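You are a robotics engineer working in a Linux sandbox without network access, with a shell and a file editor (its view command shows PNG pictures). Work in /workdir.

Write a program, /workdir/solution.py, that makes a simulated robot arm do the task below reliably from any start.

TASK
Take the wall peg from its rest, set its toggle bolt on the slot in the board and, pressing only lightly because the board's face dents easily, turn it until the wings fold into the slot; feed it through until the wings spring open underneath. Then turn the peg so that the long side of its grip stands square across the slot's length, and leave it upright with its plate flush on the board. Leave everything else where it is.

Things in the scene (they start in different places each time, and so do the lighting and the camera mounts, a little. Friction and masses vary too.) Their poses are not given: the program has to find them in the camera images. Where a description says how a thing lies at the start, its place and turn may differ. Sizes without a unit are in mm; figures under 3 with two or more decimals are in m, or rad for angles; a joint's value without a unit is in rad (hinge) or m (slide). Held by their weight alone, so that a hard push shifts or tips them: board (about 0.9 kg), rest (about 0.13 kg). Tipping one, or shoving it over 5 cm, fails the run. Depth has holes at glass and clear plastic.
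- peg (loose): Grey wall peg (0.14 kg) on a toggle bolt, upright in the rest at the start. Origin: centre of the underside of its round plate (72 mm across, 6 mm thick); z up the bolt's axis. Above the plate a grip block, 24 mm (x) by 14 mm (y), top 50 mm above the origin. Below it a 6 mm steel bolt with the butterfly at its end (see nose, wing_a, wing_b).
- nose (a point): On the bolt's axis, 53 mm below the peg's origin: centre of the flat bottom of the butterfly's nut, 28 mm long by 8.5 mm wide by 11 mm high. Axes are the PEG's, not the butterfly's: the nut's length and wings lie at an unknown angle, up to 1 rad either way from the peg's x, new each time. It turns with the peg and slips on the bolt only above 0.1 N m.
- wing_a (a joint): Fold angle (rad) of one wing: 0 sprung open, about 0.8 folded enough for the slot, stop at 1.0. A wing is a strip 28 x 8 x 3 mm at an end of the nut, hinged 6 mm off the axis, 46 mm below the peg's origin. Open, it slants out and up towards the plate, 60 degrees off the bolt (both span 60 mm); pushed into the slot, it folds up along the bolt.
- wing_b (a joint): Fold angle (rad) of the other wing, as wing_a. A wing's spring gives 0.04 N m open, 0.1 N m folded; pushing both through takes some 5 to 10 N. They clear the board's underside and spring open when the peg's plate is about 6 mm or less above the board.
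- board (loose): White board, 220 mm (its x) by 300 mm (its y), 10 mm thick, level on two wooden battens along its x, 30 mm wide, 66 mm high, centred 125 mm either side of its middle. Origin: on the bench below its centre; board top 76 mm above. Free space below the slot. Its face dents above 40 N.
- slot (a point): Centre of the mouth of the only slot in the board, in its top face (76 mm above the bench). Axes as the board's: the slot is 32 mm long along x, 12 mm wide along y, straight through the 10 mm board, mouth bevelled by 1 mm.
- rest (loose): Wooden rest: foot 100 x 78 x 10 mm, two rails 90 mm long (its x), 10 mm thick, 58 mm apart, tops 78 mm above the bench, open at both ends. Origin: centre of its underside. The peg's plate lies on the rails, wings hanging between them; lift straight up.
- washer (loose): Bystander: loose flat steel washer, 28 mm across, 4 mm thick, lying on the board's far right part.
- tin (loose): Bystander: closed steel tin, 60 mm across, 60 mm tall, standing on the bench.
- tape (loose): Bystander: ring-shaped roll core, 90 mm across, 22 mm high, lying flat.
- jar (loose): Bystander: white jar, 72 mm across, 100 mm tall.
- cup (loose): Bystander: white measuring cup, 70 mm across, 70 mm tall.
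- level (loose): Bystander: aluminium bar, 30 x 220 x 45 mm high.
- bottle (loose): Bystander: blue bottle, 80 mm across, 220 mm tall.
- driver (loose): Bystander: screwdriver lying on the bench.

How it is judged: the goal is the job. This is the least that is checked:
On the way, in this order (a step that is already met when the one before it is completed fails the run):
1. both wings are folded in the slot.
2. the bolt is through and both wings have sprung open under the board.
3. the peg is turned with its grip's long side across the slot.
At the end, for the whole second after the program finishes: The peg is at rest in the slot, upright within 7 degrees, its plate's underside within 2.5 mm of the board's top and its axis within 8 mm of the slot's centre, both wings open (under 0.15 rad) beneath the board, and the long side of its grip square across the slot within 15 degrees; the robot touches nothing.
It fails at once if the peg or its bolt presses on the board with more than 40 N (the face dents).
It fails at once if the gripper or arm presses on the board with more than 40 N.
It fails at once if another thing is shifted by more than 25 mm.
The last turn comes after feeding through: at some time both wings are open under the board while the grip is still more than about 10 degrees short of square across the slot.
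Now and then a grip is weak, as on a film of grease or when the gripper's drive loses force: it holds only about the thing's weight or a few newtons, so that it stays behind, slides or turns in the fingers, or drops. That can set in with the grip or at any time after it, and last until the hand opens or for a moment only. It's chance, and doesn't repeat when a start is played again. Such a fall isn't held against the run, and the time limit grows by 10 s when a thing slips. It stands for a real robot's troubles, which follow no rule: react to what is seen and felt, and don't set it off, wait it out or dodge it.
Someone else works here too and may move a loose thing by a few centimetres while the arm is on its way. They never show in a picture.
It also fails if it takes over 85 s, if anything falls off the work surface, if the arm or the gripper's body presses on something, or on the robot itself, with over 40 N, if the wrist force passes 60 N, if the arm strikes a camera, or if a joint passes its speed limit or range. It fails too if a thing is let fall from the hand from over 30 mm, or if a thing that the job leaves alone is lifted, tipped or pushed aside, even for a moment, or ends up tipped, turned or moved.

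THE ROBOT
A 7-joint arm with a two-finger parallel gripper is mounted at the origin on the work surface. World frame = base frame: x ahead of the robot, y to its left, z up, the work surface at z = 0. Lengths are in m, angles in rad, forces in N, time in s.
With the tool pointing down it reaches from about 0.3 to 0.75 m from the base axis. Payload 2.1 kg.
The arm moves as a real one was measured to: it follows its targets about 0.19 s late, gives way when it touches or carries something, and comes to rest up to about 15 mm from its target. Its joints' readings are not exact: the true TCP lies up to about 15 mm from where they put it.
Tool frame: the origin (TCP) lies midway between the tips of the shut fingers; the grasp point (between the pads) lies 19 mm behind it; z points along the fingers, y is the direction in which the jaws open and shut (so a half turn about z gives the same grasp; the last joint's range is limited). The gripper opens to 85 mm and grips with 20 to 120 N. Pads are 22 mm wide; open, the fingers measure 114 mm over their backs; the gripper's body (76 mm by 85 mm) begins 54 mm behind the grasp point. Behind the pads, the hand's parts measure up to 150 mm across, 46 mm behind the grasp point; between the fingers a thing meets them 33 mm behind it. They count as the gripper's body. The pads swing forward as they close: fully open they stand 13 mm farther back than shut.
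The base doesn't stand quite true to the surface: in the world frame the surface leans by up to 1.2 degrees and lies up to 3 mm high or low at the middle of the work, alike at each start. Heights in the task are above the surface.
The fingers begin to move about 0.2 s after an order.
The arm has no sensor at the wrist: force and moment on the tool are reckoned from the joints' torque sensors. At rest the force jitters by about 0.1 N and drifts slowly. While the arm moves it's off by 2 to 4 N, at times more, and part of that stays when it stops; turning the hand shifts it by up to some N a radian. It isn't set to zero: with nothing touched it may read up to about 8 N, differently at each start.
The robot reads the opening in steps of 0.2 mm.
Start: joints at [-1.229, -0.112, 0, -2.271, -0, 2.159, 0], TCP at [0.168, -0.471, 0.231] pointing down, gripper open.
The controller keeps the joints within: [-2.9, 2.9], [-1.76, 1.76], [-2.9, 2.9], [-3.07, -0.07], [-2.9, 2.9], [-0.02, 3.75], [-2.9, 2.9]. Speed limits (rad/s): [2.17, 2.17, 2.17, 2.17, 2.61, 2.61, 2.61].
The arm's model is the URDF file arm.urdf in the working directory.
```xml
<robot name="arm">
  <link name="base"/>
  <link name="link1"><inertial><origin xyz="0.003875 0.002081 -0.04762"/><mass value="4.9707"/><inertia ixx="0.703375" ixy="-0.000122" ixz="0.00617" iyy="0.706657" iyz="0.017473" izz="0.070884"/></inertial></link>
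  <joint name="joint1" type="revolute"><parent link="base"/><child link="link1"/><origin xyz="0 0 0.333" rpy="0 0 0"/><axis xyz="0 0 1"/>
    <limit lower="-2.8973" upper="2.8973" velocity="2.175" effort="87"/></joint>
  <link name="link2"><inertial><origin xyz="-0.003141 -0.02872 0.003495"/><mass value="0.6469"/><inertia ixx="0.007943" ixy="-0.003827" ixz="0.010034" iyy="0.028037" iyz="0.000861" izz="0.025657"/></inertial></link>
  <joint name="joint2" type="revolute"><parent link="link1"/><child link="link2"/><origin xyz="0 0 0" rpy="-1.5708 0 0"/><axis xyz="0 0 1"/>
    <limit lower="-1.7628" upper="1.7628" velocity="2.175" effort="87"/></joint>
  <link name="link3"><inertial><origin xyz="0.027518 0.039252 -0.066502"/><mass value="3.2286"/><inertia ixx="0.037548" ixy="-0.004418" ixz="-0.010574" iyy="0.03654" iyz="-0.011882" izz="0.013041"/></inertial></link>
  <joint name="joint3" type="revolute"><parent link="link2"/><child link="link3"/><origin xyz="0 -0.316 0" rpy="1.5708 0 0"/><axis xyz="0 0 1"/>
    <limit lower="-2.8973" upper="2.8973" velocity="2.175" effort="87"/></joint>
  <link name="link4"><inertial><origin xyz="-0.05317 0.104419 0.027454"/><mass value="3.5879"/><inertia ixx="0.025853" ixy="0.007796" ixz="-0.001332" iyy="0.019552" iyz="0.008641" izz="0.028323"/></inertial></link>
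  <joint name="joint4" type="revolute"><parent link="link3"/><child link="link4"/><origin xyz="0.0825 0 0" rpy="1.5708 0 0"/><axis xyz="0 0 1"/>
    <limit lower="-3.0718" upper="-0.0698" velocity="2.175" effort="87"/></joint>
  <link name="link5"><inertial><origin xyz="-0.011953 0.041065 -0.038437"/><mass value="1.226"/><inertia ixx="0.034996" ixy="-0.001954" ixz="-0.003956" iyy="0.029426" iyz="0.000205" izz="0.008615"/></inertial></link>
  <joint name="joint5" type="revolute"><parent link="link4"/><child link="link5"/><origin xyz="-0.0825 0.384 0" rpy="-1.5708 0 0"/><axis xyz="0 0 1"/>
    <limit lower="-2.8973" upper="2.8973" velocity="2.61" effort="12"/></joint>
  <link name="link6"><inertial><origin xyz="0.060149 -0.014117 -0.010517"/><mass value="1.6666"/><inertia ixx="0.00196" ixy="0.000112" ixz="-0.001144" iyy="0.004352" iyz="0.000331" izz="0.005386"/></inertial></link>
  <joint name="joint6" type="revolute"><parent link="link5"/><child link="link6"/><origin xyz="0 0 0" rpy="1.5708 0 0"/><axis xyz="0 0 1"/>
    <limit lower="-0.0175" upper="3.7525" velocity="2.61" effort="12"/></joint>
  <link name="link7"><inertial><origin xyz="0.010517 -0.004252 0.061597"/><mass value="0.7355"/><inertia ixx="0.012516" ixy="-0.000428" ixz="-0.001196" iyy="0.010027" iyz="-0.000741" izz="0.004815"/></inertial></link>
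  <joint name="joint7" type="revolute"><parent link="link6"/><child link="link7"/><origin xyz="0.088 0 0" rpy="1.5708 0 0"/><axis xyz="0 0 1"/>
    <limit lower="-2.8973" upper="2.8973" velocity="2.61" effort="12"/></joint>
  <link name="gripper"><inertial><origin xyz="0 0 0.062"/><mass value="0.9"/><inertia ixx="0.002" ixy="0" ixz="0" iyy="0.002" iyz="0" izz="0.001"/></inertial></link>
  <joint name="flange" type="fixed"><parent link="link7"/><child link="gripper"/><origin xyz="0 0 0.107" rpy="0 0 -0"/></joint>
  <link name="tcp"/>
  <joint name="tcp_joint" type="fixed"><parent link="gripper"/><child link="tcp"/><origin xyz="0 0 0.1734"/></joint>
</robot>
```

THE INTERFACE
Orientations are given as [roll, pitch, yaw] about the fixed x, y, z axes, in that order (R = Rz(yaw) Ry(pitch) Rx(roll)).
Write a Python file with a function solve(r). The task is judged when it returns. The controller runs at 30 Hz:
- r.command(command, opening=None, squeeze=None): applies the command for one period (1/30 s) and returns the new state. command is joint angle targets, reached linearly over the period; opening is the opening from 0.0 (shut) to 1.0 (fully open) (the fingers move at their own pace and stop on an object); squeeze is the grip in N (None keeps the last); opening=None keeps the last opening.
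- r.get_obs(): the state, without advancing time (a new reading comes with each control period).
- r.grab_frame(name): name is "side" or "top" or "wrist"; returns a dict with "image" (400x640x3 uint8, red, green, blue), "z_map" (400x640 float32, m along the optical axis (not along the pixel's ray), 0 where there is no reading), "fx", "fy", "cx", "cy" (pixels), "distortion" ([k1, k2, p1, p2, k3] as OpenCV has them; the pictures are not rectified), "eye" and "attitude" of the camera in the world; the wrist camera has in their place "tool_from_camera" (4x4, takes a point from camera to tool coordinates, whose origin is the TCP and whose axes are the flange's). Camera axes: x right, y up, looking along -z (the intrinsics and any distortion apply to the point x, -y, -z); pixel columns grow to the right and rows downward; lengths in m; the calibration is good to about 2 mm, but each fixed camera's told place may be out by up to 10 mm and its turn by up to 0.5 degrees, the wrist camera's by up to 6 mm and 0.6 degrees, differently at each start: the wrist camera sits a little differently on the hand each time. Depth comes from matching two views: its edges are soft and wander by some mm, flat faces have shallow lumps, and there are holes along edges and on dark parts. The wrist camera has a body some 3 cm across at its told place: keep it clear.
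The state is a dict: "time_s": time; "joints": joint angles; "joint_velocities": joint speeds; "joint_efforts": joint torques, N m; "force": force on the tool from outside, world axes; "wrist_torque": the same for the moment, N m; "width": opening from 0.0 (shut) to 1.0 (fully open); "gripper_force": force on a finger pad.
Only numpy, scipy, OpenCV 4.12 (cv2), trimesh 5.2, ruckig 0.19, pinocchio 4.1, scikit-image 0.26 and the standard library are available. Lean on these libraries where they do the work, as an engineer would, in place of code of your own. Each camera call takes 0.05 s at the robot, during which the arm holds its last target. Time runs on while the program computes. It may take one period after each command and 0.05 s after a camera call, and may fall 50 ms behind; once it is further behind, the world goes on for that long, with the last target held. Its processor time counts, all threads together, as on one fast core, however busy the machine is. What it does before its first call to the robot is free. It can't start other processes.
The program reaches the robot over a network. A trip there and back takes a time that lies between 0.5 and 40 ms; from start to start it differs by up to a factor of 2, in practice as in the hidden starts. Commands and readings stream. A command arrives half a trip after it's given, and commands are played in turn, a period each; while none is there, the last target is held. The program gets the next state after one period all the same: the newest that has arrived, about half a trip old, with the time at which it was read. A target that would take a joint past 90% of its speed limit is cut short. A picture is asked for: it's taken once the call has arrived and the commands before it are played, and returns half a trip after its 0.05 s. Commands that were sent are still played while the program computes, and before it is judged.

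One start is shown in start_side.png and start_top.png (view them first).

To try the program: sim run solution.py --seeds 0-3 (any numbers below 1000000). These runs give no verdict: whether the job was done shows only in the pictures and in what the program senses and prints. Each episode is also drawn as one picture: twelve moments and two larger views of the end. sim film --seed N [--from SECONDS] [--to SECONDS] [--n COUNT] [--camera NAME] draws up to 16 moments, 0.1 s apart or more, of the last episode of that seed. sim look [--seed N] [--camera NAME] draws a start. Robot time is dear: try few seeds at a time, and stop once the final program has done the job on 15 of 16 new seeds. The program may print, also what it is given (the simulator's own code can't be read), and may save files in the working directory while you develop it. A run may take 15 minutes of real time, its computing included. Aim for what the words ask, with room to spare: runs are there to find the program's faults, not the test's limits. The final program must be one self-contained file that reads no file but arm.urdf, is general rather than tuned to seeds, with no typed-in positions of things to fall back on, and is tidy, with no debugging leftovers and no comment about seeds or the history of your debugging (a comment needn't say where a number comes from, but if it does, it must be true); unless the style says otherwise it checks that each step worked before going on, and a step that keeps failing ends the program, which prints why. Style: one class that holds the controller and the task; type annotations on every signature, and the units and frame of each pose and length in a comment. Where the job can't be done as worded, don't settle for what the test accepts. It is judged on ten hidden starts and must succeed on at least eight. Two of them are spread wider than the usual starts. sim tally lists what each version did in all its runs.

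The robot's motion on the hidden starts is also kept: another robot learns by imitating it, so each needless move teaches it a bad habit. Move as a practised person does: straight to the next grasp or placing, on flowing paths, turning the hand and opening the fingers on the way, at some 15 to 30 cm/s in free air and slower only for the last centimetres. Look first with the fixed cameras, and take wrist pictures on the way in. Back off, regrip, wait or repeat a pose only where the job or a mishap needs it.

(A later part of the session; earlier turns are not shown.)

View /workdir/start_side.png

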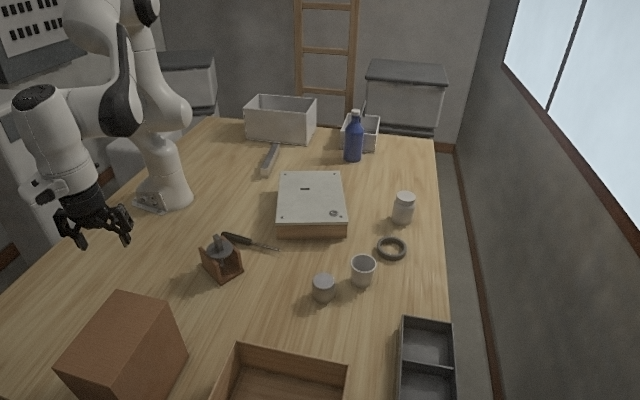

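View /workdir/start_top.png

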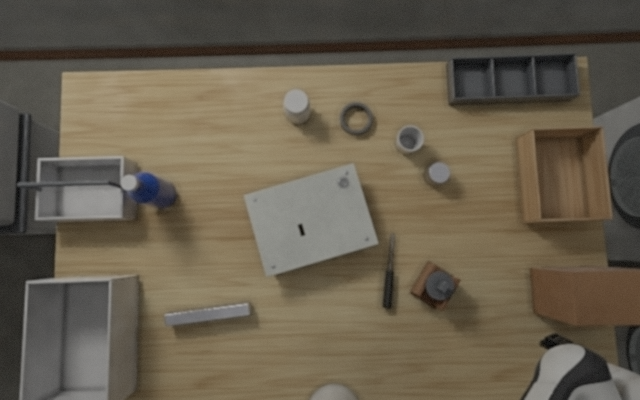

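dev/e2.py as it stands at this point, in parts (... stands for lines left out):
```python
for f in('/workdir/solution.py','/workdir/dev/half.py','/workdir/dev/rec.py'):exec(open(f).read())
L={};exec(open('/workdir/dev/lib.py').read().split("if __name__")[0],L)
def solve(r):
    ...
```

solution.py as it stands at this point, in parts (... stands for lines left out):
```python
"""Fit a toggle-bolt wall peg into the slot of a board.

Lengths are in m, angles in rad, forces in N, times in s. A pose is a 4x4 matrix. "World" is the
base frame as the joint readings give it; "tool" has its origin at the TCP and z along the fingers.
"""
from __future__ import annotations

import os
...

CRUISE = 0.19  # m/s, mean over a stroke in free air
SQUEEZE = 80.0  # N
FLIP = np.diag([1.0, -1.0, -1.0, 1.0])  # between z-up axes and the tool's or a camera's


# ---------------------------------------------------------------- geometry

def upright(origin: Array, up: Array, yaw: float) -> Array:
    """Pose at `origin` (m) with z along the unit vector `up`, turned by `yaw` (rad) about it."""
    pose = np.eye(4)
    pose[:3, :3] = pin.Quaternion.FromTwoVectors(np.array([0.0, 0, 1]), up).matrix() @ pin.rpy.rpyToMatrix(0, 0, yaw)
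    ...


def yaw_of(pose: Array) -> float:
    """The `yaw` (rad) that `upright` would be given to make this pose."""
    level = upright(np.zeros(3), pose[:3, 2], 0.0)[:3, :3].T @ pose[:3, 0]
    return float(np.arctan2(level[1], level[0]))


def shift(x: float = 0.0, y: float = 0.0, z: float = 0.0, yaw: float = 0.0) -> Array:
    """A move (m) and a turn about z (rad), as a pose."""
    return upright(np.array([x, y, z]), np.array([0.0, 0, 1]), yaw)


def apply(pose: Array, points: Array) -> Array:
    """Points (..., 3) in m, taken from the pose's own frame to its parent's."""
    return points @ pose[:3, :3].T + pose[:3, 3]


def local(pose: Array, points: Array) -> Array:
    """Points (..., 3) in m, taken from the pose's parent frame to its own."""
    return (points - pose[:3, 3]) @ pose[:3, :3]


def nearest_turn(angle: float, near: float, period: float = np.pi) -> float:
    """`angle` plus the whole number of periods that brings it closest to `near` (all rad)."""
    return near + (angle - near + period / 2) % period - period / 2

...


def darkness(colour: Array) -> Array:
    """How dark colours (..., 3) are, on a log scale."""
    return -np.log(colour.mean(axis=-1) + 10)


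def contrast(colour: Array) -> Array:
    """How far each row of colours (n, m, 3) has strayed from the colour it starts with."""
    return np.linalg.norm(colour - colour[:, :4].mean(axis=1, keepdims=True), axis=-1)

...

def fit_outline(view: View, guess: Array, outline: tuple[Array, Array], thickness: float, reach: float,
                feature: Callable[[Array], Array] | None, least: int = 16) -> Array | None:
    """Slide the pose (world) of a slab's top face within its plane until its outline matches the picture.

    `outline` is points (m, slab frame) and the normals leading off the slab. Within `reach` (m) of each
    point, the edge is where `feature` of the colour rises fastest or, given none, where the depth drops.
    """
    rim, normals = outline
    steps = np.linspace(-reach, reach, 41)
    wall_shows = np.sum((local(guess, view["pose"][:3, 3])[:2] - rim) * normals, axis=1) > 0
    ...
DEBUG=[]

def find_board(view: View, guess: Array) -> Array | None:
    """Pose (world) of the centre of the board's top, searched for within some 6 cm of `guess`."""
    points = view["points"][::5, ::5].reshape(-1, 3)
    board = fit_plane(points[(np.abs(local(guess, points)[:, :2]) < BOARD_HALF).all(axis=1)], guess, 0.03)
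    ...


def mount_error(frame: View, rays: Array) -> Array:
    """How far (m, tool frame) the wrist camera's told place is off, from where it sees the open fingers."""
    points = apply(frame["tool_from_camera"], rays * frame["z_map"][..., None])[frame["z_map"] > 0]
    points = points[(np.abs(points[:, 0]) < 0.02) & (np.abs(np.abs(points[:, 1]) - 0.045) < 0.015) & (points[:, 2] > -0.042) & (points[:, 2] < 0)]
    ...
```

```bash
cd /workdir; cat > solution.py <<'E'
"""Fit a toggle-bolt wall peg into the slot of a board.

Lengths are in m, angles in rad, forces in N and times in s. A pose is a 4x4 matrix. "World" is the
base frame as the joint readings give it; those are not exact, so the peg and the slot are measured
again with the wrist camera as the hand nears them. "Tool" has its origin at the TCP, z along the fingers.
"""
from typing import Any, Callable

import cv2
import numpy as np
import pinocchio as pin
from scipy import ndimage
from scipy.optimize import least_squares

Array = np.ndarray
View = dict[str, Any]  # a camera frame plus "pose" (camera in world) and "points" (per pixel, world, m)

# The peg, m in its own frame (origin under the plate's centre, z up the bolt).
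PLATE_RADIUS, PLATE_TOP = 0.036, 0.006
GRIP_LENGTH, GRIP_WIDTH, GRIP_TOP = 0.024, 0.014, 0.050
NOSE_DEPTH = 0.053
HINGE_RADIUS, HINGE_DEPTH, WING_LENGTH, WING_WIDTH = 0.006, 0.046, 0.028, 0.008
WING_SLANT, WING_RANGE = np.radians(60), 1.0  # rad off the bolt; rad either way from the peg's x
GRASP_HEIGHT = 0.011  # of the TCP: the fingertips stop just short of the plate
# The rest and the board, m: tops above the bench, half-sizes along their own x and y.
RAIL_TOP, RAIL_OFFSET = 0.078, 0.034  # offset: from the rest's middle to a rail's
BOARD_TOP, BOARD_THICKNESS = 0.076, 0.010
BOARD_HALF, SLOT_HALF = np.array([0.110, 0.150]), np.array([0.016, 0.006])
# The hand, m in the tool frame.
FULL_OPENING, READY_OPENING, PAD_HALF_WIDTH = 0.085, 0.044, 0.011
OPEN_TIP_Z = -0.015  # where the depth map shows the open fingers to end

# The arm's own impedance and friction, rounded from a fit to logged free motion.
JOINT_STIFFNESS = np.diag([40.0, 30, 50, 25, 35, 25, 10])  # N m/rad
JOINT_DAMPING = np.diag([4.6, 7.0, 5.8, 5.8, 3.5, 2.3, 1.2])  # N m s/rad
FLANGE_STIFFNESS = np.diag([400.0] * 3 + [15.0] * 3)  # N/m, N m/rad
FLANGE_DAMPING = np.diag([38.0] * 3 + [2.2] * 3)  # N s/m, N m s/rad
JOINT_FRICTION = np.array([0.56, 1.0, 0.4, 0.65, 0.54, 0.68, 0.31])  # N m
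JOINT_BIAS = np.array([0.0, 0.1, 0.0, -0.3, 0.0, -0.3, 0.0])  # N m
STEERED = [0, 1, 3, 4, 5, 6]  # the third joint is redundant and stays put
WRIST_RANGE = 2.75  # rad either way that the last joint is asked to turn
PERIOD = 1 / 30  # s
LEAD = 0.135  # s from a reading until the command that answers it takes effect
EXPOSURE = 0.05  # s from a picture to the reading that follows it

CRUISE = 0.18  # m/s, mean over a stroke in free air
SQUEEZE = 80.0  # N
PRESS_STIFFNESS = 800.0  # N/m along the bolt while pressing
LIGHT_PRESS, FEED_PRESS = 8.0, 20.0  # N: with the nut on the board's face; to fold the wings
ENTERED = 0.008  # m of the nut below the board's face that show it to be in the slot
ATTEMPTS = 4
FLIP = np.diag([1.0, -1.0, -1.0, 1.0])  # between z-up axes and the tool's or a camera's


# ---------------------------------------------------------------- geometry

def upright(origin: Array, up: Array, yaw: float) -> Array:
    """Pose at `origin` (m) with z along the unit vector `up`, turned by `yaw` (rad) about it."""
    lean = pin.Quaternion.FromTwoVectors(np.array([0.0, 0.0, 1.0]), up).matrix()
    return pin.SE3(lean @ pin.rpy.rpyToMatrix(0.0, 0.0, float(yaw)), origin).homogeneous


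def yaw_of(pose: Array) -> float:
    """The `yaw` (rad) that `upright` would be given to make this pose."""
    x_axis = pose[:3, 0] @ upright(np.zeros(3), pose[:3, 2], 0.0)[:3, :3]
    return float(np.arctan2(x_axis[1], x_axis[0]))


def shift(x: float = 0.0, y: float = 0.0, z: float = 0.0, yaw: float = 0.0) -> Array:
    """A move (m) and a turn about z (rad), as a pose."""
    return upright(np.array([x, y, z], float), np.array([0.0, 0.0, 1.0]), yaw)


def apply(pose: Array, points: Array) -> Array:
    """Points (..., 3) in m, taken from the pose's own frame to its parent's."""
    return points @ pose[:3, :3].T + pose[:3, 3]


def local(pose: Array, points: Array) -> Array:
    """Points (..., 3) in m, taken from the pose's parent frame to its own."""
    return (points - pose[:3, 3]) @ pose[:3, :3]


def apart(first: Array, second: Array) -> tuple[float, float]:
    """Distance (m) between the origins of two poses in one frame, and angle (rad) between their z axes."""
    return (float(np.linalg.norm(first[:3, 3] - second[:3, 3])),
            float(np.arccos(min(first[:3, 2] @ second[:3, 2], 1.0))))


def nearest_turn(angle: float, near: float, period: float = np.pi) -> float:
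    """`angle` plus the whole number of periods that brings it closest to `near` (all rad)."""
    return near + (angle - near + period / 2) % period - period / 2


def rectangle(half: Array, count: int) -> tuple[Array, Array]:
    """`count` points (m) on each side of a centred rectangle of half-sizes `half`, and their outward normals."""
    normals = np.repeat([[1.0, 0], [0, 1], [-1, 0], [0, -1]], count, axis=0)
    along = np.tile(np.linspace(-0.8, 0.8, count), 4)[:, None] * normals[:, ::-1]
    return (normals + along) * half, normals


def fit_plane(points: Array, guess: Array, reach: float) -> Array | None:
    """`guess` (pose, world) moved onto the main plane among the world `points` within `reach` (m) of its own."""
    points = local(guess, points.reshape(-1, 3))
    points = points[np.abs(points[:, 2]) < reach]
    if len(points) < 60:
        return None
    design = np.c_[points[:, :2], np.ones(len(points))]
    plane = np.array([0.0, 0.0, np.median(points[:, 2])])
    for tolerance in (0.010, 0.005, 0.003, 0.002):
        inside = np.abs(points[:, 2] - design @ plane) < tolerance
        plane = np.linalg.lstsq(design[inside], points[inside, 2], rcond=None)[0]
    normal = np.r_[-plane[:2], 1.0]
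    return guess @ upright(np.array([0.0, 0.0, plane[2]]), normal / np.linalg.norm(normal), 0.0)


# ---------------------------------------------------------------- pictures

def camera_matrix(frame: View) -> Array:
    """The intrinsics (pixels) as OpenCV takes them."""
    return np.array([[frame["fx"], 0, frame["cx"]], [0, frame["fy"], frame["cy"]], [0, 0, 1]])


def pixel_rays(frame: View) -> Array:
    """Per pixel, the point (m, camera frame) on its ray at a depth of 1 m."""
    rows, columns = frame["z_map"].shape
    pixels = np.dstack(np.meshgrid(np.arange(columns), np.arange(rows))).astype(np.float32)
    flat = cv2.undistortPoints(pixels.reshape(-1, 1, 2), camera_matrix(frame), frame["distortion"])
    return np.dstack([flat.reshape(rows, columns, 2), np.ones((rows, columns), np.float32)]) * np.float32([1, -1, -1])


def project(view: View, points: Array) -> Array:
    """Pixels (column, row) of world points (..., 3) in m."""
    seen = local(view["pose"] @ FLIP, points).reshape(-1, 1, 3)
    pixels = cv2.projectPoints(seen, np.zeros(3), np.zeros(3), camera_matrix(view), view["distortion"])[0]
    return pixels.reshape(*points.shape[:-1], 2).astype(np.float32)


def sample(view: View, pose: Array, grid: Array) -> tuple[Array, Array]:
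    """What is seen towards each point of `grid` (n, m, 3; m in the frame of `pose`, itself in world).

    Gives the colour (negative outside the picture) and the measured z in that frame (m, NaN if none).
    """
    pixels = project(view, apply(pose, grid))
    colour = cv2.remap(view["image"], pixels, None, cv2.INTER_LINEAR, borderValue=(-1.0,) * 3)
    measured = cv2.remap(view["points"], pixels, None, cv2.INTER_NEAREST, borderValue=(np.nan,) * 3)
    return colour, local(pose, measured)[..., 2]


def woodiness(colour: Array) -> Array:
    """How much more red than blue colours (..., 3) have, whatever their brightness."""
    return (colour[..., 0] - colour[..., 2]) / (colour.mean(axis=-1) + 15)


def darkness(colour: Array) -> Array:
    """How dark colours (..., 3) are, on a log scale."""
    return -np.log(colour.mean(axis=-1) + 10)


def contrast(colour: Array) -> Array:
    """How far each row of colours (n, m, 3) has strayed from the colour it starts with."""
    return np.linalg.norm(colour - colour[:, :4].mean(axis=1, keepdims=True), axis=-1)


def fit_outline(view: View, guess: Array, outline: tuple[Array, Array], thickness: float, reach: float,
                feature: Callable[[Array], Array] | None, least: int = 16) -> Array | None:
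    """Slide the pose (world) of a slab's top face within its plane until its outline matches the picture.

    `outline` is points (m, slab frame) and the normals that lead off the slab. Within `reach` (m) of each
    point, the edge is where `feature` of the colour rises fastest or, given none, where the depth drops.
    At least `least` of the points must be in sight.
    """
    rim, normals = outline
    steps = np.linspace(-reach, reach, 41)
    wall_shows = np.sum((local(guess, view["pose"][:3, 3])[:2] - rim) * normals, axis=1) > 0
    level = np.outer(wall_shows, np.full(len(steps), -thickness))  # there the lower edge is the outline
    colour, height = sample(view, guess, np.dstack([rim[:, None] + steps[:, None] * normals[:, None], level]))
    if feature is None:
        profile = -ndimage.grey_closing((np.abs(height) < 0.7 * thickness).astype(float), size=(1, 3))
    else:
        profile = feature(colour)
    slope = ndimage.gaussian_filter1d(profile, 1.5, axis=1, order=1, mode="nearest")
    at_edge = np.abs(np.arange(len(steps)) - slope.argmax(axis=1)[:, None]) <= 3
    weight = np.clip(slope, 0, None) * at_edge + 1e-9
    offsets = weight @ steps / weight.sum(axis=1)
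    hidden = ((height > 0.006) | (colour[..., 0] < 0)) & (at_edge | (feature is not None))
    usable = ~hidden.any(axis=1) & (slope.max(axis=1) > 0.01)
    if usable.sum() < least:
        return None
    # Unknowns: x, y, turn, and a growth all round that takes up errors of scale; the last two held weakly to 0.
    lever = rim[:, 0] * normals[:, 1] - rim[:, 1] * normals[:, 0]
    design = np.vstack([np.c_[normals, lever, np.ones(len(rim))][usable], [0, 0, 1e-3, 0], [0, 0, 0, 0.5]])
    wanted = np.r_[offsets[usable], 0.0, 0.0]
    fit = least_squares(lambda move: design @ move - wanted, np.zeros(4), lambda move: design.copy(),
                        loss="soft_l1", f_scale=reach / 20, x_scale=[1e-3, 1e-3, 1e-2, 1e-3], ftol=1e-4)
    agreeing = design[np.abs(fit.fun) < reach / 5, :2]
    if len(agreeing) < 0.5 * len(design) or np.linalg.eigvalsh(agreeing.T @ agreeing)[0] < 3:
        return None
    return guess @ shift(fit.x[0], fit.x[1], 0.0, fit.x[2])


def mount_error(frame: View, rays: Array) -> Array:
    """How far (m, tool frame) the wrist camera's told place is off, from where it sees the open fingers."""
    x, y, z = apply(frame["tool_from_camera"], (rays * frame["z_map"][..., None])[frame["z_map"] > 0]).T
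    pads = (np.abs(x) < 0.02) & (np.abs(np.abs(y) - FULL_OPENING / 2) < 0.016) & (z > -0.042) & (z < 0)
    middles = pads & (z < -0.022)
    side = np.percentile(x[middles], 15)
    faces = y[middles & (np.abs(x - side - PAD_HALF_WIDTH) < 0.006)]
    centre = (np.percentile(faces[faces > 0], 25) + np.percentile(faces[faces < 0], 75)) / 2
    tip = np.percentile(z[pads & (x < side + 0.003)], 99)
    return np.array([side + PAD_HALF_WIDTH, centre, tip - OPEN_TIP_Z])


def spot_board(view: View, bench: Array) -> tuple[Array, Array] | None:
    """From overhead: the pose (world) of the centre of the board's top, and the slot's pose in that frame."""
    points = local(bench, view["points"])
    labels, count = ndimage.label(np.abs(points[..., 2] - BOARD_TOP) < 0.010)
    if count == 0:
        return None
    face = labels == 1 + np.bincount(labels.ravel())[1:].argmax()
    centre, size, degrees = cv2.minAreaRect(points[face][:, :2].astype(np.float32))
    if np.abs(np.sort(size) - 2 * BOARD_HALF).max() > 0.04:
        return None
    board = bench @ shift(*centre, BOARD_TOP, nearest_turn(np.radians(degrees + 90 * (size[0] > size[1])), 0.0))
    x, y = np.meshgrid(*(np.arange(-half, half, 0.002) for half in BOARD_HALF - 0.02))
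    colour, _ = sample(view, board, np.dstack([x, y, np.full_like(x, -BOARD_THICKNESS / 2)]))
    darkest = ndimage.gaussian_filter(darkness(colour), (2, 5)).argmax()
    return board, shift(x.flat[darkest], y.flat[darkest])


def spot_peg(points: Array, bench: Array) -> Array | None:
    """From overhead world `points` (n, 3): the rough pose (world) of the peg in its rest, x along the rails."""
    points = local(bench, points)
    points = points[(points[:, 2] > 0.05) & (points[:, 2] < 0.15)]
    tops = points[np.abs(points[:, 2] - RAIL_TOP - GRIP_TOP) < 0.015]
    best, least_misfit = None, 0.010
    while len(tops):
        cluster = np.linalg.norm(tops[:, :2] - tops[0, :2], axis=1) < 0.035
        centre = np.r_[tops[cluster, :2].mean(axis=0), RAIL_TOP]
        radius = np.linalg.norm((points - centre)[:, :2], axis=1)
        ring = points[(radius > 0.020) & (radius < 0.032), 2]
        if cluster.sum() >= 8 and len(ring) > 2 * cluster.sum():
            misfit = np.median(np.abs(ring - RAIL_TOP - PLATE_TOP))
            if misfit < least_misfit:
                best, least_misfit = centre, misfit
        tops = tops[~cluster]
    if best is None:
        return None
    points = points - best
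    radius = np.linalg.norm(points[:, :2], axis=1)
    rails = points[(radius > PLATE_RADIUS) & (radius < 0.065) & (np.abs(points[:, 2]) < 0.012), :2]
    angles = np.radians(np.arange(-90, 90))
    off_rail = np.abs(np.abs(rails @ [-np.sin(angles), np.cos(angles)]) - RAIL_OFFSET)
    return bench @ shift(*best, angles[(np.minimum(off_rail, 0.012) ** 2).sum(axis=0).argmin()])


def find_board(view: View, guess: Array) -> Array | None:
    """Pose (world) of the centre of the board's top, searched for within some 6 cm of `guess`."""
    points = view["points"][::5, ::5].reshape(-1, 3)
    board = fit_plane(points[(np.abs(local(guess, points)[:, :2]) < BOARD_HALF).all(axis=1)], guess, 0.03)
    for reach, feature in ((0.07, None), (0.015, None), (0.005, woodiness)):
        if board is not None:
            board = fit_outline(view, board, rectangle(BOARD_HALF, 24), BOARD_THICKNESS, reach, feature)
    return board


def find_slot(view: View, guess: Array) -> Array | None:
    """Pose (world) of the slot's mouth if all of it shows near `guess`, which lies in the board's top."""
    rim, normals = rectangle(SLOT_HALF, 8)
    slot = guess
    for reach, least in ((0.007, 16), (0.004, 24), (0.003, 31)):
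        slot = fit_outline(view, slot, (rim, -normals), BOARD_THICKNESS, reach, darkness, least)
        if slot is None:
            return None
        slot[:3, :3] = guess[:3, :3]
    return slot


def find_plate(view: View, guess: Array, points: Array, reach: float) -> Array | None:
    """Pose (world) of the peg, whose plate is among the world `points`, within `reach` (m) up or down of `guess`.

    The plate is round, so the turn about the bolt stays that of `guess`.
    """
    top = guess @ shift(z=PLATE_TOP)
    angles = np.linspace(0, 2 * np.pi, 72, endpoint=False)
    normals = np.c_[np.cos(angles), np.sin(angles)]
    for depth, search, feature in ((reach, 0.018, None), (0.004, 0.004, contrast)):
        radius = np.linalg.norm(local(top, points)[:, :2], axis=1)
        top = fit_plane(points[(radius > 0.017) & (radius < PLATE_RADIUS - 0.004)], top, depth)
        if top is not None:
            top = fit_outline(view, top, (PLATE_RADIUS * normals, normals), PLATE_TOP, search, feature)
        if top is None:
            return None
    return top @ shift(z=-PLATE_TOP)


def find_standing_peg(view: View, guess: Array) -> Array | None:
    """Pose (world) of the peg, standing clear of the hand within some 9 cm of `guess`."""
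    points = view["points"][::2, ::2].reshape(-1, 3)
    points = points[np.linalg.norm(points - guess[:3, 3], axis=1) < 0.13]
    points = points[local(view["tool"], points)[:, 2] > 0.0]
    around = local(guess, points)
    around = around[np.linalg.norm(around[:, :2], axis=1) < 0.09]
    if len(around) < 200:
        return None
    top = np.median(around[around[:, 2] > np.sort(around[:, 2])[-30] - 0.006], axis=0)
    peg = find_plate(view, guess @ shift(top[0], top[1], top[2] - GRIP_TOP), points, 0.012)
    if peg is None:
        return None
    grip = local(peg, points)
    grip = grip[(np.linalg.norm(grip[:, :2], axis=1) < 0.018) & (np.abs(grip[:, 2] - GRIP_TOP + 0.015) < 0.02)]
    angles = np.radians(np.arange(-90, 90))
    along = np.abs(grip[:, :2] @ [np.cos(angles), np.sin(angles)]) - GRIP_LENGTH / 2
    across = np.abs(grip[:, :2] @ [-np.sin(angles), np.cos(angles)]) - GRIP_WIDTH / 2
    off_face = np.abs(np.maximum(np.maximum(along, across), grip[:, 2:] - GRIP_TOP))
    return peg @ shift(yaw=angles[(np.minimum(off_face, 0.003) ** 2).sum(axis=0).argmin()])


def find_wing(view: View, peg: Array) -> float | None:
    """Angle (rad) of the butterfly from the x axis of `peg` (pose, world), if a wing shows past the plate.

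    The wing on the peg's -x side is sought as a grey strip on the cone that it can lie on.
    """
    angles = np.radians(np.arange(-85, 86))
    lengths = np.arange(0.012, WING_LENGTH + 0.0005, 0.001)[:, None]
    radii = HINGE_RADIUS + lengths * np.sin(WING_SLANT)
    heights = np.broadcast_to(lengths * np.cos(WING_SLANT) - HINGE_DEPTH + 0.001, (len(lengths), len(angles)))
    cone = np.dstack([-radii * np.cos(angles), -radii * np.sin(angles), heights])
    eye = local(peg, view["pose"][:3, 3])
    past_plate = cone + (eye - cone) * (-heights / (eye[2] - heights))[..., None]
    in_sight = np.linalg.norm(past_plate[..., :2], axis=-1) > PLATE_RADIUS + 0.001
    colour, measured = sample(view, peg, cone)
    steel = woodiness(sample(view, peg, np.array([[[-0.028, 0.0, PLATE_TOP]]]))[0]).item()
    on_cone = ndimage.binary_dilation((np.abs(measured - heights) < 0.008) & in_sight, np.ones((1, 5)))
    wing = in_sight & on_cone & (woodiness(colour) < steel + 0.25)
    half_angles = WING_WIDTH / 2 / radii
    candidates = angles[np.abs(angles) < WING_RANGE + 0.2]
    best = candidates[np.argmax([np.sum(wing & (np.abs(angles - angle) < half_angles)) for angle in candidates])]
    strip = np.abs(angles - best) < half_angles + 0.05
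    whole = (in_sight | ~strip).all(axis=1) & ((wing & strip).sum(axis=1) > 0.55 * strip.sum(axis=1))
    if whole.sum() < 2:
        return None
    return float(np.mean(angles[np.nonzero((wing & strip)[whole])[1]]))


# ---------------------------------------------------------------- controller and task

class PegFitter:
    """Steers the arm along overlapping minimum-jerk strokes, and does the job with them."""

    def __init__(self, robot: Any) -> None:
        self.model = pin.buildModelFromUrdf("arm.urdf")
        self.data = self.model.createData()
        self.robot = robot
        self.state = robot.get_obs()
        self.rays: dict[str, Array] = {}
        self.mount_error = np.zeros(3)  # m, tool frame
        # The plan is `origin` plus the strokes (start s, duration s, change), both as `coordinates`.
        self.origin = self.coordinates(self.tool(), 0.0)
        self.strokes: list[tuple[float, float, Array]] = []
        self.opening = FULL_OPENING  # m
        self.pressing = False  # whether the tool is a spring along the bolt, instead of held to the plan
        self.planned = self.state["joints"].copy()  # rad
        self.error, self.error_rate, self.error_time = np.zeros(7), np.zeros(7), -1.0  # rad, rad/s, s
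        self.trim = np.zeros(7)  # rad, integral term
        self.drag = np.zeros(7)  # share of each joint's friction that is being made up for
        self.lifts: list[float] = []  # N, the latest readings of upward force
        self.free_lift = 0.0  # N, that reading with nothing touched
        self.peg = np.eye(4)  # world, where it last stood
        self.held = np.eye(4)  # the peg in the tool frame
        self.board = np.eye(4)  # world, centre of its top
        self.slot_on_board = np.eye(4)  # board frame
        self.wing: float | None = None  # rad, the butterfly from the peg's x
        self.carry_height = 0.0  # m, of the nose above the bench

    # ------------------------------------------------------------ kinematics

    def tool(self, joints: Array | None = None) -> Array:
        """Pose (world) of the tool at `joints` (rad), by default the measured ones."""
        pin.framesForwardKinematics(self.model, self.data, self.state["joints"] if joints is None else joints)
        return self.data.oMf[self.model.getFrameId("tcp")].homogeneous

    def jacobian(self, joints: Array, frame: str) -> Array:
        """Jacobian (world axes) of the named frame at `joints` (rad)."""
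        return pin.computeFrameJacobian(self.model, self.data, joints, self.model.getFrameId(frame),
                                        pin.LOCAL_WORLD_ALIGNED).copy()

    def joint_error(self, goal: Array, joints: Array) -> Array:
        """The step (rad) from `joints` that takes the tool to the nearby pose `goal` (world)."""
        pose, step = self.tool(joints), np.zeros(7)
        twist = np.r_[goal[:3, 3] - pose[:3, 3], pin.log3(goal[:3, :3] @ pose[:3, :3].T)]
        step[STEERED] = np.linalg.solve(self.jacobian(joints, "tcp")[:, STEERED], twist)
        return step

    def joints_for(self, goal: Array) -> Array:
        """Joints (rad) near the planned ones that put the tool at `goal` (pose, world)."""
        joints = self.planned
        for _ in range(3):
            joints = joints + self.joint_error(goal, joints)
        return joints

    @staticmethod
    def coordinates(tool: Array, near_yaw: float) -> Array:
        """A tool pose (world) as x, y, z (m), the x and y of its backward axis, and yaw (rad) near `near_yaw`."""
        pose = tool @ FLIP
        return np.r_[pose[:3, 3], pose[:2, 2], nearest_turn(yaw_of(pose), near_yaw, 2 * np.pi)]

    # ------------------------------------------------------------ motion

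    def now(self) -> float:
        """Time (s) of the latest reading."""
        return self.state["time_s"]

    def plan_at(self, time: float) -> Array:
        """The planned `coordinates` of the tool at `time` (s)."""
        plan = self.origin.copy()
        for start, duration, change in self.strokes:
            s = min(max((time - start) / duration, 0.0), 1.0)
            plan += change * s ** 3 * (10 - 15 * s + 6 * s * s)
        return plan

    def pose_at(self, time: float) -> Array:
        """The planned pose (world) of the tool at `time` (s)."""
        plan = self.plan_at(time)
        return upright(plan[:3], np.r_[plan[3:5], np.sqrt(1 - plan[3:5] @ plan[3:5])], plan[5]) @ FLIP

    def aim(self, tool: Array, duration: float, delay: float = 0.0) -> None:
        """Add a stroke of `duration`, starting after `delay` (s), that makes the plan end at `tool` (pose, world)."""
        end = self.plan_at(np.inf)
        self.strokes.append((self.now() + LEAD + delay, duration, self.coordinates(tool, end[5]) - end))

    def stroke_time(self, tool: Array, least: float) -> float:
        """Time (s, at least `least`) for an unhurried stroke from the plan's end to `tool` (pose, world)."""
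        end = self.plan_at(np.inf)
        change = self.coordinates(tool, end[5]) - end
        distance = np.linalg.norm(change[:3])
        return max(least, distance / CRUISE, 3.0 * np.sqrt(distance), abs(change[5]) / 1.0)

    def go(self, tool: Array, least: float = 0.4, delay: float = 0.0) -> float:
        """Like `aim`, at a pace that suits the distance. Gives the stroke's duration (s)."""
        duration = self.stroke_time(tool, least)
        self.aim(tool, duration, delay)
        return duration

    def halt(self) -> None:
        """Drop what is left of the plan."""
        self.origin, self.strokes = self.plan_at(self.now() + LEAD), []

    def way_left(self) -> float:
        """Level distance (m) that the plan has still to cover."""
        return float(np.linalg.norm((self.plan_at(np.inf) - self.plan_at(self.now()))[:2]))

    def time_left(self) -> float:
        """Time (s) until the plan ends."""
        return max((start + duration - self.now() for start, duration, _ in self.strokes), default=0.0)

    def tick(self, ahead: float = 0.0, integrate: bool = True) -> None:
        """Follow the plan for one period: inverse dynamics through the arm's impedance, plus gentle feedback."""
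        now, up = self.now(), self.board[:3, 2]
        for start, duration, change in self.strokes:
            if start + duration < now:
                self.origin = self.origin + change
        self.strokes = [stroke for stroke in self.strokes if stroke[0] + stroke[1] >= now]
        held_back = up @ (self.tool()[:3, 3] - self.plan_at(now)[:3]) if self.pressing else 0.0  # m
        give = shift(*(held_back * up))
        before, joints, after = (self.joints_for(give @ self.pose_at(now + LEAD + ahead + step))
                                 for step in (-PERIOD, 0.0, PERIOD))
        speed, acceleration = (after - before) / (2 * PERIOD), (before + after - 2 * joints) / PERIOD ** 2
        error = self.joint_error(give @ self.pose_at(now), self.state["joints"])
        self.error_rate += 0.6 * ((error - self.error) / max(now - self.error_time, PERIOD) - self.error_rate)
        self.planned, self.error, self.error_time = joints, error, now
        self.drag = np.clip(self.drag + (speed + 3.0 * error) * PERIOD / 0.002, -1.0, 1.0)
        if integrate:
            self.trim += 2.5 * np.clip(error, -0.005, 0.005) * PERIOD
        flange = self.jacobian(joints, "gripper")
        torque = (pin.crba(self.model, self.data, joints) @ acceleration
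                  + (JOINT_DAMPING + flange.T @ FLANGE_DAMPING @ flange) @ speed
                  + JOINT_FRICTION * self.drag + JOINT_BIAS
                  - PRESS_STIFFNESS * held_back * up @ self.jacobian(joints, "tcp")[:3])
        target = (joints + np.linalg.solve(JOINT_STIFFNESS + flange.T @ FLANGE_STIFFNESS @ flange, torque)
                  + 0.4 * error + 0.06 * self.error_rate + self.trim)
        self.state = self.robot.command(target, self.opening / FULL_OPENING, SQUEEZE)
        self.lifts = self.lifts[-7:] + [self.state["force"] @ up]

    def wait(self, duration: float) -> None:
        """Follow the plan for `duration` (s)."""
        end = self.now() + duration
        while self.now() < end:
            self.tick()

    # ------------------------------------------------------------ senses

    def tare(self) -> None:
        """Take the latest force readings as those of touching nothing."""
        self.free_lift = float(np.mean(self.lifts))

    def press_force(self) -> float:
        """Force (N) with which the hand presses down."""
        return float(np.mean(self.lifts[-2:])) - self.free_lift

    def width(self) -> float:
        """Gap (m) between the pads."""
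        return self.state["width"] * FULL_OPENING

    def has_peg(self) -> bool:
        """Whether there is something between the fingers."""
        return self.width() > 0.6 * GRIP_WIDTH

    def look(self, camera: str = "wrist") -> View:
        """Take a picture without stopping: the target that is held meanwhile is sent half the pause ahead."""
        self.tick(ahead=0.04)
        view = self.robot.grab_frame(camera)
        self.state = self.robot.get_obs()
        if camera not in self.rays:
            self.rays[camera] = pixel_rays(view)
        view["tool"] = self.tool(self.state["joints"] - EXPOSURE * self.state["joint_velocities"])
        if camera == "wrist":
            view["pose"] = view["tool"] @ shift(*-self.mount_error) @ view["tool_from_camera"]
        else:
            view["pose"] = pin.SE3(pin.rpy.rpyToMatrix(view["attitude"]), view["eye"]).homogeneous
        depth = np.where(view["z_map"] > 0, view["z_map"], np.float32(np.nan))
        view["points"] = cv2.transform(self.rays[camera] * depth[..., None], view["pose"][:3])
        view["image"] = view["image"].astype(np.float32)
        return view

    def slot(self) -> Array:
        """Pose (world) of the slot's mouth."""
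        return self.board @ self.slot_on_board

    def peg_in_slot(self) -> Array:
        """Pose of the held peg in the slot's frame."""
        return np.linalg.inv(self.slot()) @ self.tool() @ self.held

    def nose_height(self) -> float:
        """Height (m) of the held peg's nose above the board's face."""
        return float(apply(self.peg_in_slot(), np.array([0.0, 0.0, -NOSE_DEPTH]))[2])

    def holding(self, peg: Array) -> Array:
        """Pose (world) of the tool that puts the held peg at `peg` (pose, world)."""
        return peg @ np.linalg.inv(self.held)

    def see_board(self, view: View, with_slot: bool = False) -> bool:
        """Update the board's pose from its edges and, if asked, the slot's place on it. Tells if that was seen."""
        board = find_board(view, self.board)
        if board is None:
            return False
        self.board = board
        if with_slot:
            slot = find_slot(view, self.slot())
            if slot is None:
                return False
            self.slot_on_board = np.linalg.inv(board) @ slot
        return True

    def see_held_peg(self, view: View) -> bool:
        """Update the peg's pose in the hand. Tells whether it sits where it did."""
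        points = view["points"][::2, ::2].reshape(-1, 3)
        points = points[np.linalg.norm(points - view["tool"][:3, 3], axis=1) < 0.07]
        x, y, z = local(view["tool"], points).T
        points = points[(z > 0.001) | (x < -0.016) | (np.abs(y) > 0.03)]  # not the fingers
        peg = find_plate(view, view["tool"] @ self.held, points, 0.03)
        if peg is None:
            return False
        before, self.held = self.held, np.linalg.inv(view["tool"]) @ peg
        distance, angle = apart(before, self.held)
        return distance < 0.004 and angle < np.radians(4)

    # ------------------------------------------------------------ the job

    def survey(self) -> None:
        """Find the peg, the board and the slot from overhead, and check the wrist camera against the fingers."""
        self.mount_error = mount_error(self.look(), self.rays["wrist"])
        view = self.look("top")
        reach = np.linalg.norm(view["points"][..., :2], axis=-1)
        view["points"][(reach < 0.2) | (reach > 0.95)] = np.nan
        points = view["points"][np.isfinite(view["points"][..., 0])]
        bench = fit_plane(points[::10], np.eye(4), 0.04)
        if bench is None:
            raise RuntimeError("the bench is not in the overhead picture")
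        board, peg = spot_board(view, bench), spot_peg(points, bench)
        if board is None or peg is None:
            raise RuntimeError(f"the {'board' if board is None else 'peg'} is not in the overhead picture")
        (self.board, self.slot_on_board), self.peg = board, peg
        start, end = peg[:2, 3], self.slot()[:2, 3]
        way = local(shift(*start, 0.0, np.arctan2(*(end - start)[::-1])), points)
        under = (way[:, 0] > 0.05) & (way[:, 0] < np.linalg.norm(end - start)) & (np.abs(way[:, 1]) < 0.06)
        self.carry_height = max(RAIL_TOP, np.percentile(local(bench, points[under])[:, 2], 99.5)) + 0.035
        self.state = self.robot.get_obs()

    def over_peg(self, height: float, back: float = 0.0) -> Array:
        """Pose (world) of the tool `height` above the standing peg's origin and `back` along its -x (m)."""
        return self.peg @ shift(x=-back, z=height) @ FLIP

    def see_standing_peg(self) -> float | None:
        """Measure the standing peg. Gives how far (m) it is from where it was thought to be, if it is seen."""
        view = self.look()
        peg = find_standing_peg(view, self.peg)
        if peg is None:
            return None
        # The bench gives the vertical better than the small plate does, unless the peg really leans.
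        bench = fit_plane(view["points"][::6, ::6], shift(*peg[:2, 3]), 0.04)
        if bench is not None and apart(bench, peg)[1] < np.radians(2.5):
            peg = upright(peg[:3, 3], bench[:3, 2], yaw_of(peg))
        if self.wing is None:
            self.wing = find_wing(view, peg)
        moved, self.peg = apart(self.peg, peg)[0], peg
        return moved

    def approach(self) -> None:
        """Come in along the rails, where a wing can be seen under the plate, and correct the aim on the way."""
        duration = self.go(self.over_peg(0.11, back=0.075))
        self.aim(self.over_peg(0.075), 1.2, delay=duration - 0.8)
        for distance in (0.095, 0.055):
            while self.way_left() > distance:
                self.tick()
            if self.wing is None and self.see_standing_peg() is not None:
                self.go(self.over_peg(0.075), least=0.6)

    def grasp(self) -> bool:
        """From on the way to a place above the peg, go down and grip it. Tells whether the grip is sound."""
        for _ in range(ATTEMPTS):
            while self.way_left() > 0.015:
                self.tick()
            moved = self.see_standing_peg()
            if moved is None:
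                self.go(self.over_peg(0.13, back=0.02))
                self.wait(self.time_left())
            elif moved > 0.012:
                self.go(self.over_peg(0.075))
            else:
                break
        else:
            raise RuntimeError("the peg is not to be seen standing anywhere near its last place")
        end = self.plan_at(np.inf)[:3]
        self.go(self.over_peg(local(self.peg, end)[2]))
        self.go(self.over_peg(GRASP_HEIGHT), least=0.95, delay=0.05)
        self.opening = READY_OPENING
        self.tare()
        while self.time_left() > 0.25:
            self.tick()
            if self.press_force() > 12.0:
                self.halt()
                return False
        self.opening = 0.0
        deadline = self.now() + 1.0
        while self.now() < deadline and (self.time_left() > 0 or self.state["gripper_force"] < SQUEEZE / 2):
            self.tick()
        self.held = FLIP @ shift(z=-GRASP_HEIGHT)
        return abs(self.width() - GRIP_WIDTH) < 0.004 and self.state["gripper_force"] > SQUEEZE / 4

    def let_go(self) -> None:
        """Open the fingers and set off to a place just above the peg."""
        self.opening = READY_OPENING
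        deadline = self.now() + 1.0
        while self.width() < GRIP_WIDTH + 0.004 and self.now() < deadline:
            self.tick()
        self.halt()
        self.origin[:3], self.pressing = self.tool()[:3, 3], False
        self.go(self.over_peg(0.085))
        self.wait(self.time_left() - 0.15)

    def over_slot(self, gap: float, yaw: float, offset: tuple[float, float] = (0.0, 0.0)) -> Array:
        """Pose (world) of the tool with the nose `gap` above the slot, moved by `offset` (m, slot frame),
        and the peg turned by `yaw` (rad) from the slot's length."""
        return self.holding(self.slot() @ shift(*offset, gap + NOSE_DEPTH, yaw))

    def lined_up(self) -> float:
        """The peg's turn (rad, slot frame) that should line the butterfly up with the slot, or begin the search."""
        return WING_RANGE if self.wing is None else -self.wing

    def lift(self) -> bool:
        """Lift the peg straight out and set off for the slot. If it slides in the fingers, set it back instead."""
        rise = NOSE_DEPTH + self.carry_height - RAIL_TOP
        duration = self.go(self.holding(self.peg @ shift(z=rise)))
        self.wait(0.5 * duration)
        self.go(self.over_slot(self.carry_height - BOARD_TOP, self.lined_up()), delay=0.03)
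        self.wait(0.2)
        view = self.look()
        if self.has_peg() and self.see_held_peg(view):
            wing = find_wing(view, view["tool"] @ self.held)
            self.wing = self.wing if wing is None else wing
            return True
        self.halt()
        if self.has_peg():
            self.go(self.holding(self.peg @ shift(z=rise - 0.03)))
            self.wait(self.time_left() - 0.2)
            self.go(self.holding(self.peg @ shift(z=0.002)))
            self.tare()
            while self.time_left() > 0 and self.press_force() < 8.0:
                self.tick()
            self.halt()
        return False

    def carry(self) -> bool:
        """Bring the nose to just above the slot, measuring slot and peg on the way. Tells if the peg is still held."""
        gap, slot_seen = self.carry_height - BOARD_TOP, False
        for distance in (0.16, 0.085, 0.03):
            while self.way_left() > distance and self.has_peg():
                self.tick()
            if not self.has_peg():
                return False
            view = self.look()
            slot_seen |= self.see_board(view, with_slot=distance > 0.05 or not slot_seen)
            self.see_held_peg(view)
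            self.go(self.over_slot(gap, self.lined_up()), least=min(0.4 + 4 * distance, 1.0))
        for _ in range(ATTEMPTS):
            self.go(self.over_slot(0.010, self.lined_up()), least=0.9)
            self.wait(self.time_left() - 0.2)
            view = self.look()
            if not self.has_peg():
                return False
            expected = self.pose_at(np.inf)
            self.see_board(view)
            self.see_held_peg(view)
            if apart(expected, self.over_slot(0.010, self.lined_up()))[0] < 0.004:
                self.go(self.over_slot(0.010, self.lined_up()), least=0.35)
                return True
        raise RuntimeError("the peg or the board keeps moving")

    def press(self, force: float, top_speed: float, integrate: bool = True) -> None:
        """For one period, sink at up to `top_speed` (m/s), giving way so as to press with `force` (N)."""
        speed = np.clip(0.0035 * (force - self.press_force()), -0.03, top_speed)
        self.strokes.append((self.now() + LEAD, 0.15, np.r_[-speed * PERIOD * self.board[:3, 2], np.zeros(3)]))
        self.tick(integrate=integrate)

    def sink(self, force: float, depth: float) -> bool:
        """Press with up to `force` (N) until the nose is `depth` (m) below the board's face or stops. Tells which."""
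        lowest, since = self.nose_height(), self.now()
        while self.has_peg() and self.now() < since + (0.3 if self.press_force() > 0.6 * force else 1.0):
            height = self.nose_height()
            if height < -depth:
                return True
            if height < lowest - 0.001:
                lowest, since = height, self.now()
            plate_gap = height + NOSE_DEPTH
            self.press(force, np.clip(3.0 * plate_gap, 0.012, 0.05), integrate=height > -0.002)
        return False

    def turn_until_in(self, yaw: float, offset: tuple[float, float]) -> bool:
        """Pressing lightly, turn the peg to `yaw` (rad) and slide it to `offset` (m), both in the slot's frame.

        Stops, and tells so, as soon as the nut drops into the slot.
        """
        face = self.nose_height()
        planned = np.linalg.inv(self.slot()) @ self.pose_at(np.inf) @ self.held
        duration = 0.5 + abs(yaw - yaw_of(planned)) / 0.45
        self.aim(self.over_slot(planned[2, 3] - NOSE_DEPTH, yaw, offset), duration)
        end = self.now() + LEAD + duration
        while self.now() < end and self.has_peg():
            self.press(LIGHT_PRESS, 0.02)
            if self.nose_height() < face - 0.002:
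                self.halt()
                return True
        return False

    def feed(self) -> bool:
        """Set the nut on the slot, turn until it goes in, and push it through. Tells if the peg is still held."""
        middle, span = (0.0, WING_RANGE + 0.1) if self.wing is None else (-self.wing, 0.25)
        step = 0.0025  # m, about the play of the nut in the slot's bevelled mouth
        offsets = [(0.0, 0.0), (0.0, 0.0), (0.0, step), (0.0, -step), (step, 0.0), (-step, 0.0)]
        sweeps = [(middle - span * (-1) ** n, offset) for n, offset in enumerate(offsets)]
        sweeps += [(-(WING_RANGE + 0.1) * (-1) ** n, offset) for n, offset in enumerate(offsets)]
        self.tare()
        self.pressing, jams = True, 0
        while True:
            if self.nose_height() < -ENTERED or self.sink(LIGHT_PRESS, ENTERED):
                self.sink(FEED_PRESS, NOSE_DEPTH - 0.0005)
            view = self.look()
            if not self.has_peg():
                return False
            self.see_board(view)
            self.see_held_peg(view)
            if self.nose_height() < 0.0015 - NOSE_DEPTH:
                return True  # the plate is down, which is past where the wings spring open
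            if self.nose_height() < -ENTERED:
                jams += 1
                if jams > ATTEMPTS:
                    raise RuntimeError("the bolt jams in the slot")
                planned = np.linalg.inv(self.slot()) @ self.pose_at(np.inf) @ self.held
                self.go(self.over_slot(planned[2, 3] - NOSE_DEPTH, yaw_of(planned)))
                continue
            while self.has_peg():
                if not sweeps:
                    raise RuntimeError("the nut does not go into the slot at any turn")
                if self.turn_until_in(*sweeps.pop(0)):
                    break

    def square_up(self) -> None:
        """Turn the seated peg the shorter way until its grip stands across the slot, and let go."""
        yaw = yaw_of(self.peg_in_slot())
        square = nearest_turn(np.pi / 2, yaw)
        if abs(self.state["joints"][6] - (square - yaw)) > WRIST_RANGE:
            square -= np.pi * np.sign(square - yaw)
        self.pressing = True
        self.peg = self.slot() @ shift(yaw=square)
        self.go(self.holding(self.peg @ shift(z=-0.002)), least=0.9)
        while self.time_left() > 0.2:
            self.tick(integrate=False)
        self.let_go()

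    def is_fitted(self) -> bool:
        """Whether the released peg is seen flush on the slot, with its grip across it."""
        if self.see_standing_peg() is None:
            raise RuntimeError("the peg is not to be seen on the board")
        peg = np.linalg.inv(self.slot()) @ self.peg
        return abs(peg[2, 3]) < 0.003 and abs(nearest_turn(yaw_of(peg) - np.pi / 2, 0.0)) < np.radians(10)

    def run(self) -> None:
        """Do the job, taking hold of the peg afresh whenever a grip fails."""
        self.survey()
        self.approach()
        for _ in range(ATTEMPTS):
            if not self.grasp():
                print("The grip is not sound: gripping again.")
                self.let_go()
                continue
            if np.linalg.norm(local(self.slot(), self.peg[:3, 3])[:2]) > 0.03:
                if not self.lift():
                    print("The peg slipped as it was lifted: gripping again.")
                    self.let_go()
                    continue
                fed = self.carry() and self.feed()
            else:
                fed = self.feed()
            if not fed:
                print("The peg slipped out of the fingers: looking for it.")
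                self.peg = self.tool() @ self.held
                self.let_go()
                continue
            self.square_up()
            if self.is_fitted():
                self.wait(self.time_left())
                print("The peg is fitted.")
                return
            print("The peg is not flush and square: gripping again.")
        raise RuntimeError("the peg keeps slipping")


def solve(r: Any) -> None:
    """Fit the peg with the robot `r`, or print why that failed."""
    try:
        PegFitter(r).run()
    except RuntimeError as failure:
        print(f"Giving up: {failure}.")
E
cat > dev/dbg.py <<'E'
import os,json,time,traceback
for f in('/workdir/solution.py','/workdir/dev/rec.py'):exec(open(f).read())
CFG=json.load(open('/workdir/dev/cfg.json'))
np.set_printoptions(precision=1,suppress=True,linewidth=200)
def ds(T):return np.r_[T[:3,3]*1e3,np.degrees(T[:2,2]),np.degrees(yaw_of(T))]
class Dbg(PegFitter):
    def tick(s,*a,**k):
        super().tick(*a,**k);s.robot.ref(s.pose_at(s.now()));s.robot.notes.append((s.press_force(),s.nose_height(),s.pressing))
    def lined_up(s):return super().lined_up()
def wrap(n,show):
    f=getattr(PegFitter,n)
    def g(s,*a,**k):
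        t=s.now();o=f(s,*a,**k)
        if CFG.get('v') or n not in('see_board','see_standing_peg','survey','approach') and not(n=='see_held_peg' and o):print('%.2f-%.2f'%(t,s.now()),n,o if not isinstance(o,float) else round(o,4),show(s))
        if n=='carry':
            if 'wing' in CFG and s.wing is not None:
                s.wing=None if CFG['wing'] is None else s.wing+CFG['wing']
            if 'off' in CFG:s.slot_on_board=s.slot_on_board@shift(*CFG['off'])
            if 'wing' in CFG or 'off' in CFG:s.go(s.over_slot(.01,s.lined_up()));s.wait(s.time_left())
        return o
    setattr(Dbg,n,g)
W=lambda s:None if s.wing is None else round(np.degrees(s.wing))
wrap('survey',lambda s:(ds(s.peg),ds(s.slot()),s.mount_error*1e3,round(s.carry_height,3)))
wrap('see_standing_peg',lambda s:(ds(s.peg),W(s)))
wrap('see_board',lambda s:(ds(s.slot()),s.slot_on_board[:2,3]*1e3))
wrap('see_held_peg',lambda s:ds(FLIP@s.held))
wrap('grasp',lambda s:(round(s.width()*1e3,1),round(s.state['gripper_force']),W(s)))
wrap('lift',W)
for n in('carry','sink','turn_until_in','feed'):wrap(n,lambda s:(ds(s.peg_in_slot()),round(s.press_force(),1)))
wrap('is_fitted',lambda s:ds(np.linalg.inv(s.slot())@s.peg))
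def solve(r):
    r=Rec(r)
    try:Dbg(r).run()
    except RuntimeError as e:print('GIVE UP',e)
    except Exception:print(traceback.format_exc())
    r.save('r')
E
echo '{"v":1}' > dev/cfg.json; sim run dev/dbg.py --seeds 0-1
```

```text
seed 0: ran (13.54 s, 0.09 s of it while the program computed)
  peaks (forces smoothed over 0.04 s; joint_speed as a share of its limit): {'wrist_N': 10.95, 'joint_speed': 0.72}
  printed:
    0.00-0.32 survey None (array([ 561.7, -310.2,   81.5,   -0.4,   -0.4,    5. ]), array([632.4,  96.4,  83. ,  -0.4,  -0.4, -20. ]), array([ 2.9, -1.9, -2.3]), np.float64(0.117))
    1.98-2.10 see_standing_peg 0.0146 (array([ 564.4, -324.3,   84.2,   -1.4,    1.4,    9. ]), 3)
    2.50-2.62 see_standing_peg 0.0011 (array([ 563.8, -325.2,   84. ,   -1.6,    1.5,    5. ]), 3)
    2.17-3.98 grasp True (13.0, 78, 3)
    4.77-4.77 see_held_peg True [ -1.4  -0.1 -11.7  -0.3   0.1  -0. ]
    3.98-4.77 lift True 5
    6.08-6.08 see_board False (array([636.4,  86.4,  82.7,  -1.8,   0.9, -19.6]), array([-20.,  30.]))
    6.08-6.08 see_held_peg True [ -1.3  -0.3 -11.7  -0.2   0.2  -0. ]
    6.30-6.30 see_board False (array([637.2,  86.6,  83.9,  -1.9,   0.8, -19.7]), array([-20.,  30.]))
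    6.30-6.30 see_held_peg True [ -1.4  -0.2 -11.7  -0.1   0.2  -0. ]
    6.55-6.55 see_board False (array([637.2,  86.7,  84.6,  -1.9,   0.6, -19.7]), array([-20.,  30.]))
    6.55-6.55 see_held_peg True [ -1.3  -0.3 -11.7  -0.3   0.2  -0. ]
    7.53-7.53 see_board True (array([636.6,  86.3,  84.8,  -1.9,   0.6, -19.6]), array([-20.,  30.]))
    7.53-7.53 see_held_peg True [ -1.3  -0.3 -11.7  -0.3   0.2  -0. ]
    4.77-7.53 carry True (array([ 0. ,  1. , 63.3,  0.1,  0. , -4.9]), -0.9)
    7.53-8.43 sink True (array([ 0.2, -0.6, 44.2,  0. ,  0. , -4.9]), 1.6)
    8.43-9.47 sink True (array([-0.7, -0.6,  0.1,  0.1,  0.1, -4.9]), 6.3)
    9.58-9.58 see_board True (array([635.7,  87.7,  84.6,  -1.9,   0.6, -19.5]), array([-20.,  30.]))
    9.58-9.58 see_held_peg True [ -1.   -0.7 -11.6  -0.4   0.2   0. ]
    7.53-9.58 feed True (array([ 2.7, -1.1,  0.8, -0.3, -0. , -5. ]), 6.8)
    12.12-12.23 see_standing_peg None (array([ 635.7,   87.7,   84.6,   -1.9,    0.6, -109.5]), 5)
    GIVE UP the peg is not to be seen on the board
    saved /workdir/dev/r_11368.pkl
seed 1: ran (10.31 s, 0.09 s of it while the program computed)
  peaks (forces smoothed over 0.04 s; joint_speed as a share of its limit): {'wrist_N': 2.09, 'joint_speed': 0.44}
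  printed:
    0.00-0.34 survey None (array([ 539.8, -234.3,   75.8,   -0.3,   -0.8,  -17. ]), array([414.7, 305.6,  80.4,  -0.3,  -0.8,  17.5]), array([ 1.6,  4.2, -2.9]), np.float64(0.116))
    2.17-2.30 see_standing_peg 0.0288 (array([ 552. , -258.5,   85.4,   -1.6,    0.9,   -9. ]), -23)
    2.80-2.92 see_standing_peg 0.0021 (array([ 552.7, -259.8,   83.9,   -1.6,    1. ,  -22. ]), -23)
    2.53-4.29 grasp True (13.0, 79, -23)
    4.29-5.08 lift False -23
    The peg slipped as it was lifted: gripping again.
    5.92-6.05 see_standing_peg None (array([ 552.7, -259.8,   83.9,   -1.6,    1. ,  -22. ]), -23)
    6.88-7.02 see_standing_peg None (array([ 552.7, -259.8,   83.9,   -1.6,    1. ,  -22. ]), -23)
    7.58-7.71 see_standing_peg None (array([ 552.7, -259.8,   83.9,   -1.6,    1. ,  -22. ]), -23)
    8.28-8.40 see_standing_peg None (array([ 552.7, -259.8,   83.9,   -1.6,    1. ,  -22. ]), -23)
    GIVE UP the peg is not to be seen standing anywhere near its last place
    saved /workdir/dev/r_97485.pkl
seed 0 drawn, picture: /workdir/pics/film_10_0.png
seed 1 drawn, picture: /workdir/pics/film_10_1.png
2 run
```

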